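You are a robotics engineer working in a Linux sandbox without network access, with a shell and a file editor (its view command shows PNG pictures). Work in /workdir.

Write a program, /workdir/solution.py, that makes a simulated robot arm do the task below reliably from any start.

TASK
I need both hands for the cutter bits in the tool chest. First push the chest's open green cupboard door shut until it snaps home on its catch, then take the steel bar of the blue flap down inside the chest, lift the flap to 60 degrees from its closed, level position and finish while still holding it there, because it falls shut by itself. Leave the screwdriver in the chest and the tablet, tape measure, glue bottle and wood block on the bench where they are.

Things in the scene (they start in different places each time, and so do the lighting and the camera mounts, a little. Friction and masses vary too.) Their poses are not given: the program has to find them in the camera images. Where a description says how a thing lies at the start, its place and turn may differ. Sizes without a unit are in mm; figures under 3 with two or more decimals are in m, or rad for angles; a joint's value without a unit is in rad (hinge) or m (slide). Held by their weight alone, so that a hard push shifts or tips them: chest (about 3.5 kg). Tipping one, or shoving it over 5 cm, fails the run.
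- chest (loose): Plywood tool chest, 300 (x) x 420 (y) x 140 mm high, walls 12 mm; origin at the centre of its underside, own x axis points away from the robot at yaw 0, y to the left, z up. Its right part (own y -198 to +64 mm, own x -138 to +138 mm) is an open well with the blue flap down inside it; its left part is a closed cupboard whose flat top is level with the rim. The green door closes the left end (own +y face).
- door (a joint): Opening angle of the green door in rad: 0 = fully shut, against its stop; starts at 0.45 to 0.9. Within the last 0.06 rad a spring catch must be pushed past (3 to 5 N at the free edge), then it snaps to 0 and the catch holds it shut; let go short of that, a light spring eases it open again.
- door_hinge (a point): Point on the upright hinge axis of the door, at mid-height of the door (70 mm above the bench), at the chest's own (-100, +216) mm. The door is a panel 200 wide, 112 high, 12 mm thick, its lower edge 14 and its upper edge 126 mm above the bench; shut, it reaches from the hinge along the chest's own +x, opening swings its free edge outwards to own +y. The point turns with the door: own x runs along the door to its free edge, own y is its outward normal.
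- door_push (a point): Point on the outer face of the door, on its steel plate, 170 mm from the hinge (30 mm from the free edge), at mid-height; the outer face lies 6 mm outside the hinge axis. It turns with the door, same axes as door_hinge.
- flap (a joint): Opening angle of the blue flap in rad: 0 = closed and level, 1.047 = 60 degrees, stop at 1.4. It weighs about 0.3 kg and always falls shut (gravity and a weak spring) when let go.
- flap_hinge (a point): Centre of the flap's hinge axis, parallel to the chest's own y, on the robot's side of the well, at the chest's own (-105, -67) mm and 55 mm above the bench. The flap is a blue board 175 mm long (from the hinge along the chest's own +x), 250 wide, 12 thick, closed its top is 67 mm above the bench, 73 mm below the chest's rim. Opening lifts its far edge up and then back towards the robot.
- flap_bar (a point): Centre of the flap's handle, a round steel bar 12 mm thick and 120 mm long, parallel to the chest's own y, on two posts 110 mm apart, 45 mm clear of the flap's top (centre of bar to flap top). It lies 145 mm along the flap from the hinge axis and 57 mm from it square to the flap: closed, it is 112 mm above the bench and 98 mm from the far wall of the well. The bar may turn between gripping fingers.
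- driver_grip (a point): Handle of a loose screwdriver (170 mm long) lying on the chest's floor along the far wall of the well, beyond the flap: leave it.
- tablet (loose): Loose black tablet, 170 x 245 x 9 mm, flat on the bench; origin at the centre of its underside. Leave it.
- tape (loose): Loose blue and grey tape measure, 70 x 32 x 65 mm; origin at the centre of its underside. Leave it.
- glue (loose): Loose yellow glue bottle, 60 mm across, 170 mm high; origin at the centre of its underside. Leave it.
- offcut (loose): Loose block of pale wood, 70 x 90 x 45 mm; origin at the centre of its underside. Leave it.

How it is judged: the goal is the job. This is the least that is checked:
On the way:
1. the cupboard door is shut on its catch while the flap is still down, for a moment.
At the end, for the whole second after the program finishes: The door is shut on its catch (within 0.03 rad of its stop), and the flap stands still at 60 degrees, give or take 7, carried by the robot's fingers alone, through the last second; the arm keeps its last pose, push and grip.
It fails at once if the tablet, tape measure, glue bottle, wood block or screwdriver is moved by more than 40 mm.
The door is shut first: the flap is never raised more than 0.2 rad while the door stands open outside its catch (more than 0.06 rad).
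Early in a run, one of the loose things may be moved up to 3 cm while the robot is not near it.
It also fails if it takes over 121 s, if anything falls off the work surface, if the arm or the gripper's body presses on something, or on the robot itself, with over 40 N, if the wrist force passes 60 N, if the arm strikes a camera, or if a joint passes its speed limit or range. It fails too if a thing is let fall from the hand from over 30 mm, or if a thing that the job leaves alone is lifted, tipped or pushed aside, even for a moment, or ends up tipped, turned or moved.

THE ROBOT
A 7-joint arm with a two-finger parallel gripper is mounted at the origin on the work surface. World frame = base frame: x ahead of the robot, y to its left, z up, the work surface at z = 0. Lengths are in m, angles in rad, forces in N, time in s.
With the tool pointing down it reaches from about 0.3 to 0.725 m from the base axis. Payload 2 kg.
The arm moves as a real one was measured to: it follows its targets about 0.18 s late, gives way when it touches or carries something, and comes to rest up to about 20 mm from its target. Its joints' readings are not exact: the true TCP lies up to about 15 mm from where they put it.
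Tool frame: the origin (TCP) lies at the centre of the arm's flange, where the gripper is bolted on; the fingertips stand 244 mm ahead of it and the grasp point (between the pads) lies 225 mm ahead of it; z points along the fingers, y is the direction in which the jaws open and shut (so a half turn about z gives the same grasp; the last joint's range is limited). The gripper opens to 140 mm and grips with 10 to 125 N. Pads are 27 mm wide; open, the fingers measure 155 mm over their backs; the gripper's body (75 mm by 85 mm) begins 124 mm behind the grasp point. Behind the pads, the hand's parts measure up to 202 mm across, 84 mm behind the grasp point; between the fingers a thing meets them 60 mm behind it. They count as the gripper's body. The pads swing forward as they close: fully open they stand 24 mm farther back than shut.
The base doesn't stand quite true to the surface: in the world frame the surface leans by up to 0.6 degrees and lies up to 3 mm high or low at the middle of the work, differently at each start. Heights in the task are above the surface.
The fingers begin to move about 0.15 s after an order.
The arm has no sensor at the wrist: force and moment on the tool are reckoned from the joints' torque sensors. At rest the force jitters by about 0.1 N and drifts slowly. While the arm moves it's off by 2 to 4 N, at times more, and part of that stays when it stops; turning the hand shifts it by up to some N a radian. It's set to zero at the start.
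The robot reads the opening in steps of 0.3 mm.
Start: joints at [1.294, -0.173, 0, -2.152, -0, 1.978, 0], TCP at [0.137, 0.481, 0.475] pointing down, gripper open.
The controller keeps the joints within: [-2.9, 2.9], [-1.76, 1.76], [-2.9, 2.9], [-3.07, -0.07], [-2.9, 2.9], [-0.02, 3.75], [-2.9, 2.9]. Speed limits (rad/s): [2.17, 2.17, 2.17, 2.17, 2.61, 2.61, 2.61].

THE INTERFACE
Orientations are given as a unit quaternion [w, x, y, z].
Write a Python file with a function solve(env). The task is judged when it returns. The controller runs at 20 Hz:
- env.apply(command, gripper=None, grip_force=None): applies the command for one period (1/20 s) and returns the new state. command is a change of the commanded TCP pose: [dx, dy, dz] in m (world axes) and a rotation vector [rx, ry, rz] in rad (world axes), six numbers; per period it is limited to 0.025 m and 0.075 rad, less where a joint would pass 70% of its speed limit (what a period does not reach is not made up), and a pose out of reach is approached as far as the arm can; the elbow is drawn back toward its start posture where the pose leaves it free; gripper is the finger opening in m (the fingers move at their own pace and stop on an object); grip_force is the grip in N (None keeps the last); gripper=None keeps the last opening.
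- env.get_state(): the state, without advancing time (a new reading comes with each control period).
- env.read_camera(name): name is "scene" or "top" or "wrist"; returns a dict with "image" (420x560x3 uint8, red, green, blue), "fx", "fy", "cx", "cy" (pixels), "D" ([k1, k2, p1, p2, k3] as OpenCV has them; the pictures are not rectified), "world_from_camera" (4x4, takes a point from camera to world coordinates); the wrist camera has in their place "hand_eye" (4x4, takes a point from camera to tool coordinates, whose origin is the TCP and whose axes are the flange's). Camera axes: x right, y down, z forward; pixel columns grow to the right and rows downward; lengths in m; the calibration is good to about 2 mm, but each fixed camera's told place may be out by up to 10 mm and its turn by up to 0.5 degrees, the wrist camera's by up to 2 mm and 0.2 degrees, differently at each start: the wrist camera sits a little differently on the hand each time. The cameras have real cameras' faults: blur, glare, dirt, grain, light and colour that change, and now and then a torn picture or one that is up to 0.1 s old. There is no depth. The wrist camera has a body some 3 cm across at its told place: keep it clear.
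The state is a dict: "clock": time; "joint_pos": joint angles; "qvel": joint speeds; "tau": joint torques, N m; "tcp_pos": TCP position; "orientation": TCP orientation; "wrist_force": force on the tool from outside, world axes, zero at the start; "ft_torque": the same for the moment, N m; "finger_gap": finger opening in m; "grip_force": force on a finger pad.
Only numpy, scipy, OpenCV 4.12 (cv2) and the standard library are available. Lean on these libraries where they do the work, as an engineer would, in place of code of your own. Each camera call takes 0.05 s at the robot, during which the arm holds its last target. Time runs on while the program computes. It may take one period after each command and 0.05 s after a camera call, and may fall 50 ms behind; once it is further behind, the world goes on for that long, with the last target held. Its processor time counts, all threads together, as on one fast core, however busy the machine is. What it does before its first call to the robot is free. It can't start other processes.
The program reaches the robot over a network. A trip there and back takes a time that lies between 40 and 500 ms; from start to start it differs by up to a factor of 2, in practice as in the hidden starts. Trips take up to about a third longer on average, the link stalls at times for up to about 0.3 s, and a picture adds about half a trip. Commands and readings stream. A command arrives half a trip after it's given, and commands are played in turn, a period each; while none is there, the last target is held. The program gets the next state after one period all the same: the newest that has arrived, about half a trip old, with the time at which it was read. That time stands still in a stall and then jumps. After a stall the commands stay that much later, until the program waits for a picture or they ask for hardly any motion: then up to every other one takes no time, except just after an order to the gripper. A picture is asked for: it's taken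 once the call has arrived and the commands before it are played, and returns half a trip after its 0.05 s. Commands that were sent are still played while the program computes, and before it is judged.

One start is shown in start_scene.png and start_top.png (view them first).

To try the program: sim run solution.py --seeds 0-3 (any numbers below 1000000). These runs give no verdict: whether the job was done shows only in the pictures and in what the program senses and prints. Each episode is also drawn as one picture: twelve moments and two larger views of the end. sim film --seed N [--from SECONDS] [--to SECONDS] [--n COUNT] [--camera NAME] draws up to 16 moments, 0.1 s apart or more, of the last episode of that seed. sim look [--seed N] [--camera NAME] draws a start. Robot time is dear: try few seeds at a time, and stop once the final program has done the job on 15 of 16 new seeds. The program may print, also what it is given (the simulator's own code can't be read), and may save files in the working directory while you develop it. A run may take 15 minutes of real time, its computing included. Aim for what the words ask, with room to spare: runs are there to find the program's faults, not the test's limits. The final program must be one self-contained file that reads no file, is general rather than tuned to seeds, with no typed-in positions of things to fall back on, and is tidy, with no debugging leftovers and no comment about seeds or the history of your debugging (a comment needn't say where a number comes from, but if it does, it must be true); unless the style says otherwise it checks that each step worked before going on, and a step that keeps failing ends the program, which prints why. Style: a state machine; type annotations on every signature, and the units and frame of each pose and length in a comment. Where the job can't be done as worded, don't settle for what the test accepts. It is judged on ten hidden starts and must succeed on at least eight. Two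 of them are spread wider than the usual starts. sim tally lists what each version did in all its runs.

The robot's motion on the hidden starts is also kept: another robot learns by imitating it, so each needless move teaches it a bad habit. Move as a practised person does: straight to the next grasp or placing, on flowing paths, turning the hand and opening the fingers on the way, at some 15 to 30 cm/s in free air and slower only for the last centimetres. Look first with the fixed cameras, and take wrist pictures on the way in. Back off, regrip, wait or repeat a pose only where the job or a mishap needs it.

View /workdir/start_scene.png

View /workdir/start_top.png

```bash
cd /workdir; ls -la; sim --help; sim run --help; sim look --help; sim film --help; nproc; python3 -c "import sys;print(sys.version)"; python3 -c "import matplotlib"
```

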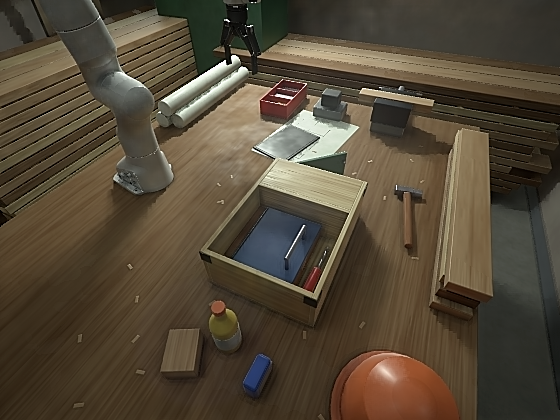

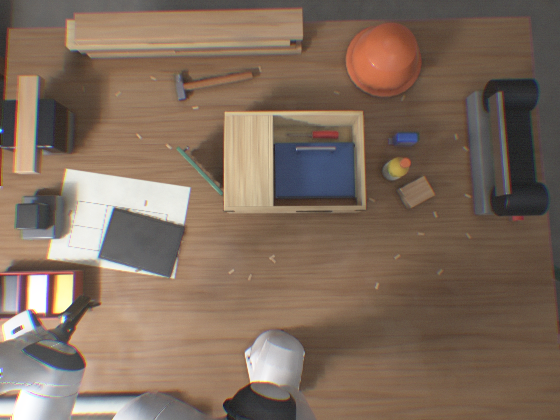

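```text
total 672
drwxr-xr-x  3 agent agent   4096 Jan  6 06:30 .
drwxr-xr-x 23 root  root    4096 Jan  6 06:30 ..
drwxr-xr-x  2 agent agent   4096 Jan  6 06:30 pics
-rw-r--r--  1 agent agent 333179 Jan  1  1970 start_scene.png
-rw-r--r--  1 agent agent 337336 Jan  1  1970 start_top.png
usage: sim [-h] {run,look,film,tally} ...

positional arguments:
  {run,look,film,tally}

options:
  -h, --help            show this help message and exit
usage: sim run [-h] [--seeds SEEDS] [--film] program

positional arguments:
  program

options:
  -h, --help     show this help message and exit
  --seeds SEEDS
  --film
usage: sim look [-h] [--seed SEED] [--camera CAMERA]

options:
  -h, --help       show this help message and exit
  --seed SEED
  --camera CAMERA
usage: sim film [-h] [--seed SEED] [--from START] [--to STOP] [--n N]
                [--camera CAMERA]

options:
  -h, --help       show this help message and exit
  --seed SEED
  --from START
  --to STOP
  --n N
  --camera CAMERA
4
3.13.15 (main, Aug  5 2026, 12:25:43) [GCC 15.3.0]
Traceback (most recent call last):
  File "<string>", line 1, in <module>
    import matplotlib
ModuleNotFoundError: No module named 'matplotlib'
```

```bash
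cd /workdir; ls pics; for s in 0 1 2 3 4 5; do sim look --seed $s --camera top; done; sim look --seed 0 --camera wrist; sim look --seed 0;  ls -la pics; sim tally
```

```text
picture: /workdir/pics/look_1.png
picture: /workdir/pics/look_2.png
picture: /workdir/pics/look_3.png
picture: /workdir/pics/look_4.png
picture: /workdir/pics/look_5.png
picture: /workdir/pics/look_6.png
picture: /workdir/pics/look_7.png
picture: /workdir/pics/look_8.png
total 2840
drwxr-xr-x 2 agent agent   4096 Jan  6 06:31 .
drwxr-xr-x 3 agent agent   4096 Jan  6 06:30 ..
-rw-r--r-- 1 agent agent 294820 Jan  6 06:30 look_1.png
-rw-r--r-- 1 agent agent 306224 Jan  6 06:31 look_2.png
-rw-r--r-- 1 agent agent 483952 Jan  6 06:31 look_3.png
-rw-r--r-- 1 agent agent 357508 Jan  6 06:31 look_4.png
-rw-r--r-- 1 agent agent 298340 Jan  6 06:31 look_5.png
-rw-r--r-- 1 agent agent 283494 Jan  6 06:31 look_6.png
-rw-r--r-- 1 agent agent 297586 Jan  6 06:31 look_7.png
-rw-r--r-- 1 agent agent 562000 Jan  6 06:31 look_8.png
no runs yet
```

```bash
cd /workdir; python3 -c "
import cv2,numpy as np
ims=[cv2.imread(f'pics/look_{i}.png') for i in range(1,9)]
print([i.shape for i in ims])
cv2.imwrite('m.png',np.vstack([np.hstack(ims[0:3]),np.hstack(ims[3:6])]))
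"
```

View /workdir/m.png

View /workdir/pics/look_7.png

View /workdir/pics/look_8.png

```text
[(420, 560, 3), (420, 560, 3), (420, 560, 3), (420, 560, 3), (420, 560, 3), (420, 560, 3), (420, 560, 3), (420, 560, 3)]
```

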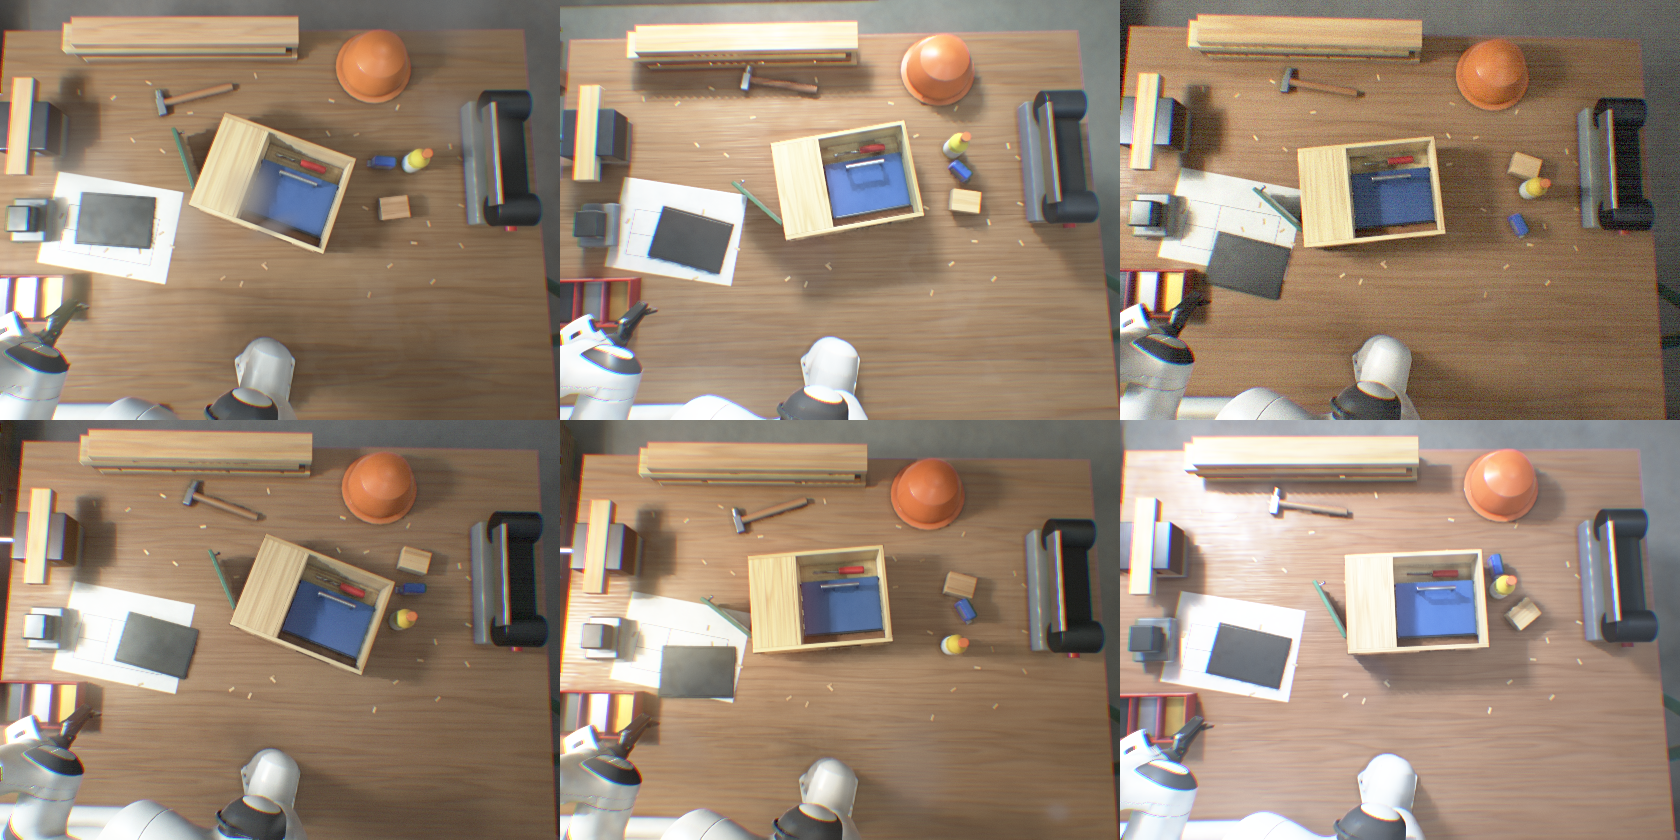

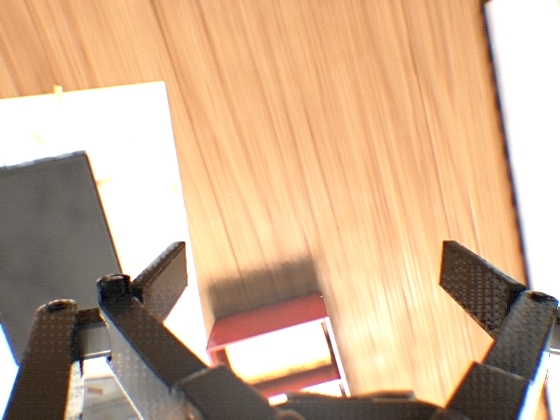

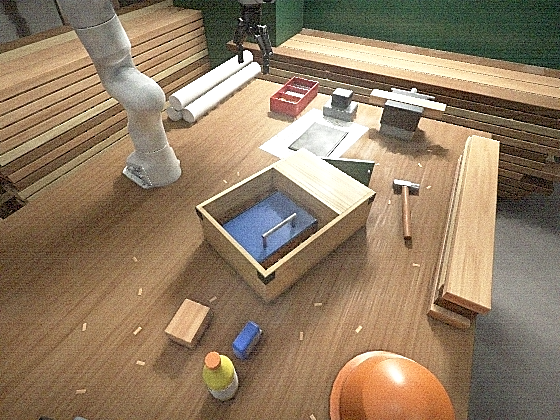

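```bash
cd /workdir; mkdir -p data; cat > probe.py <<'E'
import pickle, time, numpy as np, os
def solve(env):
    out={'state':env.get_state()}
    for n in ('top','scene','wrist','top','scene'):
        out.setdefault(n,[]).append(env.read_camera(n)); print(n, env.get_state()['clock'])
    for i in range(5):
        s=env.apply([0]*6); print(s['clock'])
    k=len([f for f in os.listdir('/workdir/data') if f.startswith('p')])
    pickle.dump(out,open(f'/workdir/data/p{k}_{os.getpid()}_{int(time.time()*1000)%100000}.pkl','wb'))
    np.set_printoptions(precision=4,suppress=True)
    print(out['state'])
    for n in ('top','scene','wrist'):
        print({k:v for k,v in out[n][0].items() if k!='image'})
E
time sim run probe.py --seeds 0-1; ls data pics
```

```text
seed 0: ran (4.64 s)
  peaks (forces smoothed over 0.04 s; joint_speed as a share of its limit): {'wrist_N': 0.04, 'joint_speed': 0.0}
  printed:
    top 0.3833
    scene 0.9417
    wrist 1.575
    top 2.1417
    scene 2.7333
    2.7833
    2.8417
    2.8917
    2.9333
    2.9333
    {'clock': 0.0, 'joint_pos': array([ 1.294 , -0.1682,  0.    , -2.1521, -0.    ,  1.9784,  0.    ]), 'qvel': array([-0.0029, -0.0017, -0.0024, -0.0007,  0.0012,  0.0042,  0.0004]), 'tau': array([ -0.0479, -26.6651,  -0.2492,  24.4426,   0.6521,   2.7066,
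             0.0181]), 'tcp_pos': array([0.1368, 0.4816, 0.4723]), 'orientation': array([ 0.0017,  0.7979,  0.6028, -0.0022]), 'wrist_force': array([0., 0., 0.]), 'ft_torque': array([-0.0016, -0.001 , -0.0024]), 'grip_force': 0.0, 'finger_gap': 0.14005800000000002}
    {'fx': 428.39124999999996, 'fy': 428.39124999999996, 'cx': 276.79625000000004, 'cy': 189.97875, 'D': array([0., 0., 0., 0., 0.]), 'world_from_camera': array([[-0.0102, -0.9906,  0.1362,  0.3512],
           [-0.9999,  0.0107,  0.0031, -0.0432],
           [-0.0045, -0.1361, -0.9907,  1.4026],
           [ 0.    ,  0.    ,  0.    ,  1.    ]])}
    {'fx': 305.08333333333337, 'fy': 305.08333333333337, 'cx': 279.7916666666667, 'cy': 209.79166666666666, 'D': array([0., 0., 0., 0., 0.]), 'world_from_camera': array([[ 0.8873,  0.3317, -0.3204,  0.8117],
           [ 0.4612, -0.6351,  0.6196, -0.5968],
           [ 0.0021, -0.6975, -0.7166,  0.7527],
           [ 0.    ,  0.    ,  0.    ,  1.    ]])}
    {'fx': 380.7825, 'fy': 380.30125, 'cx': 287.13, 'cy': 213.315, 'D': array([-0.0549,  0.0611, -0.    ,  0.001 , -0.0206]), 'hand_eye': array([[-0.    ,  0.9776,  0.2102, -0.0697],
           [-1.    , -0.    ,  0.0001,  0.0149],
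           [ 0.0001, -0.2102,  0.9776,  0.0194],
           [ 0.    ,  0.    ,  0.    ,  1.    ]])}
seed 1: ran (3.82 s)
  peaks (forces smoothed over 0.04 s; joint_speed as a share of its limit): {'wrist_N': 0.08, 'joint_speed': 0.0}
  printed:
    top 0.2917
    scene 0.7083
    wrist 1.15
    top 1.5667
    scene 1.9583
    2.0083
    2.1
    2.1417
    2.1917
    2.225
    {'clock': 0.0, 'joint_pos': array([ 1.294 , -0.1682,  0.    , -2.1521,  0.    ,  1.9784, -0.    ]), 'qvel': array([-0.0026,  0.0003,  0.0032,  0.0032,  0.0021,  0.0017,  0.0014]), 'tau': array([ -0.2161, -26.4208,  -0.44  ,  24.4947,   0.6555,   2.7293,
             0.0187]), 'tcp_pos': array([0.1368, 0.4816, 0.4723]), 'orientation': array([ 0.0017,  0.7979,  0.6028, -0.0022]), 'wrist_force': array([0., 0., 0.]), 'ft_torque': array([ 0.0024, -0.0054,  0.0016]), 'grip_force': 0.0, 'finger_gap': 0.14005800000000002}
    {'fx': 428.39124999999996, 'fy': 428.39124999999996, 'cx': 276.79625000000004, 'cy': 189.97875, 'D': array([0., 0., 0., 0., 0.]), 'world_from_camera': array([[-0.0199, -0.9905,  0.1361,  0.3403],
           [-0.9998,  0.0206,  0.0034, -0.0225],
           [-0.0061, -0.136 , -0.9907,  1.4192],
           [ 0.    ,  0.    ,  0.    ,  1.    ]])}
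    {'fx': 305.08333333333337, 'fy': 305.08333333333337, 'cx': 279.7916666666667, 'cy': 209.79166666666666, 'D': array([0., 0., 0., 0., 0.]), 'world_from_camera': array([[ 0.8913,  0.3105, -0.3303,  0.8219],
           [ 0.4533, -0.6098,  0.6501, -0.6124],
           [ 0.0004, -0.7292, -0.6843,  0.7088],
           [ 0.    ,  0.    ,  0.    ,  1.    ]])}
    {'fx': 380.7825, 'fy': 380.30125, 'cx': 287.13, 'cy': 213.315, 'D': array([-0.0549,  0.0611, -0.    ,  0.001 , -0.0206]), 'hand_eye': array([[-0.    ,  0.9776,  0.2102, -0.0697],
           [-1.    , -0.    ,  0.0001,  0.0149],
           [ 0.0001, -0.2102,  0.9776,  0.0194],
           [ 0.    ,  0.    ,  0.    ,  1.    ]])}
seed 0 drawn, picture: /workdir/pics/film_2_0.png
seed 1 drawn, picture: /workdir/pics/film_2_1.png
2 run
data:
p0_1358_3969.pkl
p1_1357_4721.pkl

pics:
film_2_0.png
film_2_1.png
look_1.png
look_2.png
look_3.png
look_4.png
look_5.png
look_6.png
look_7.png
look_8.png

real	0m11.391s
user	0m0.036s
sys	0m0.016s
```

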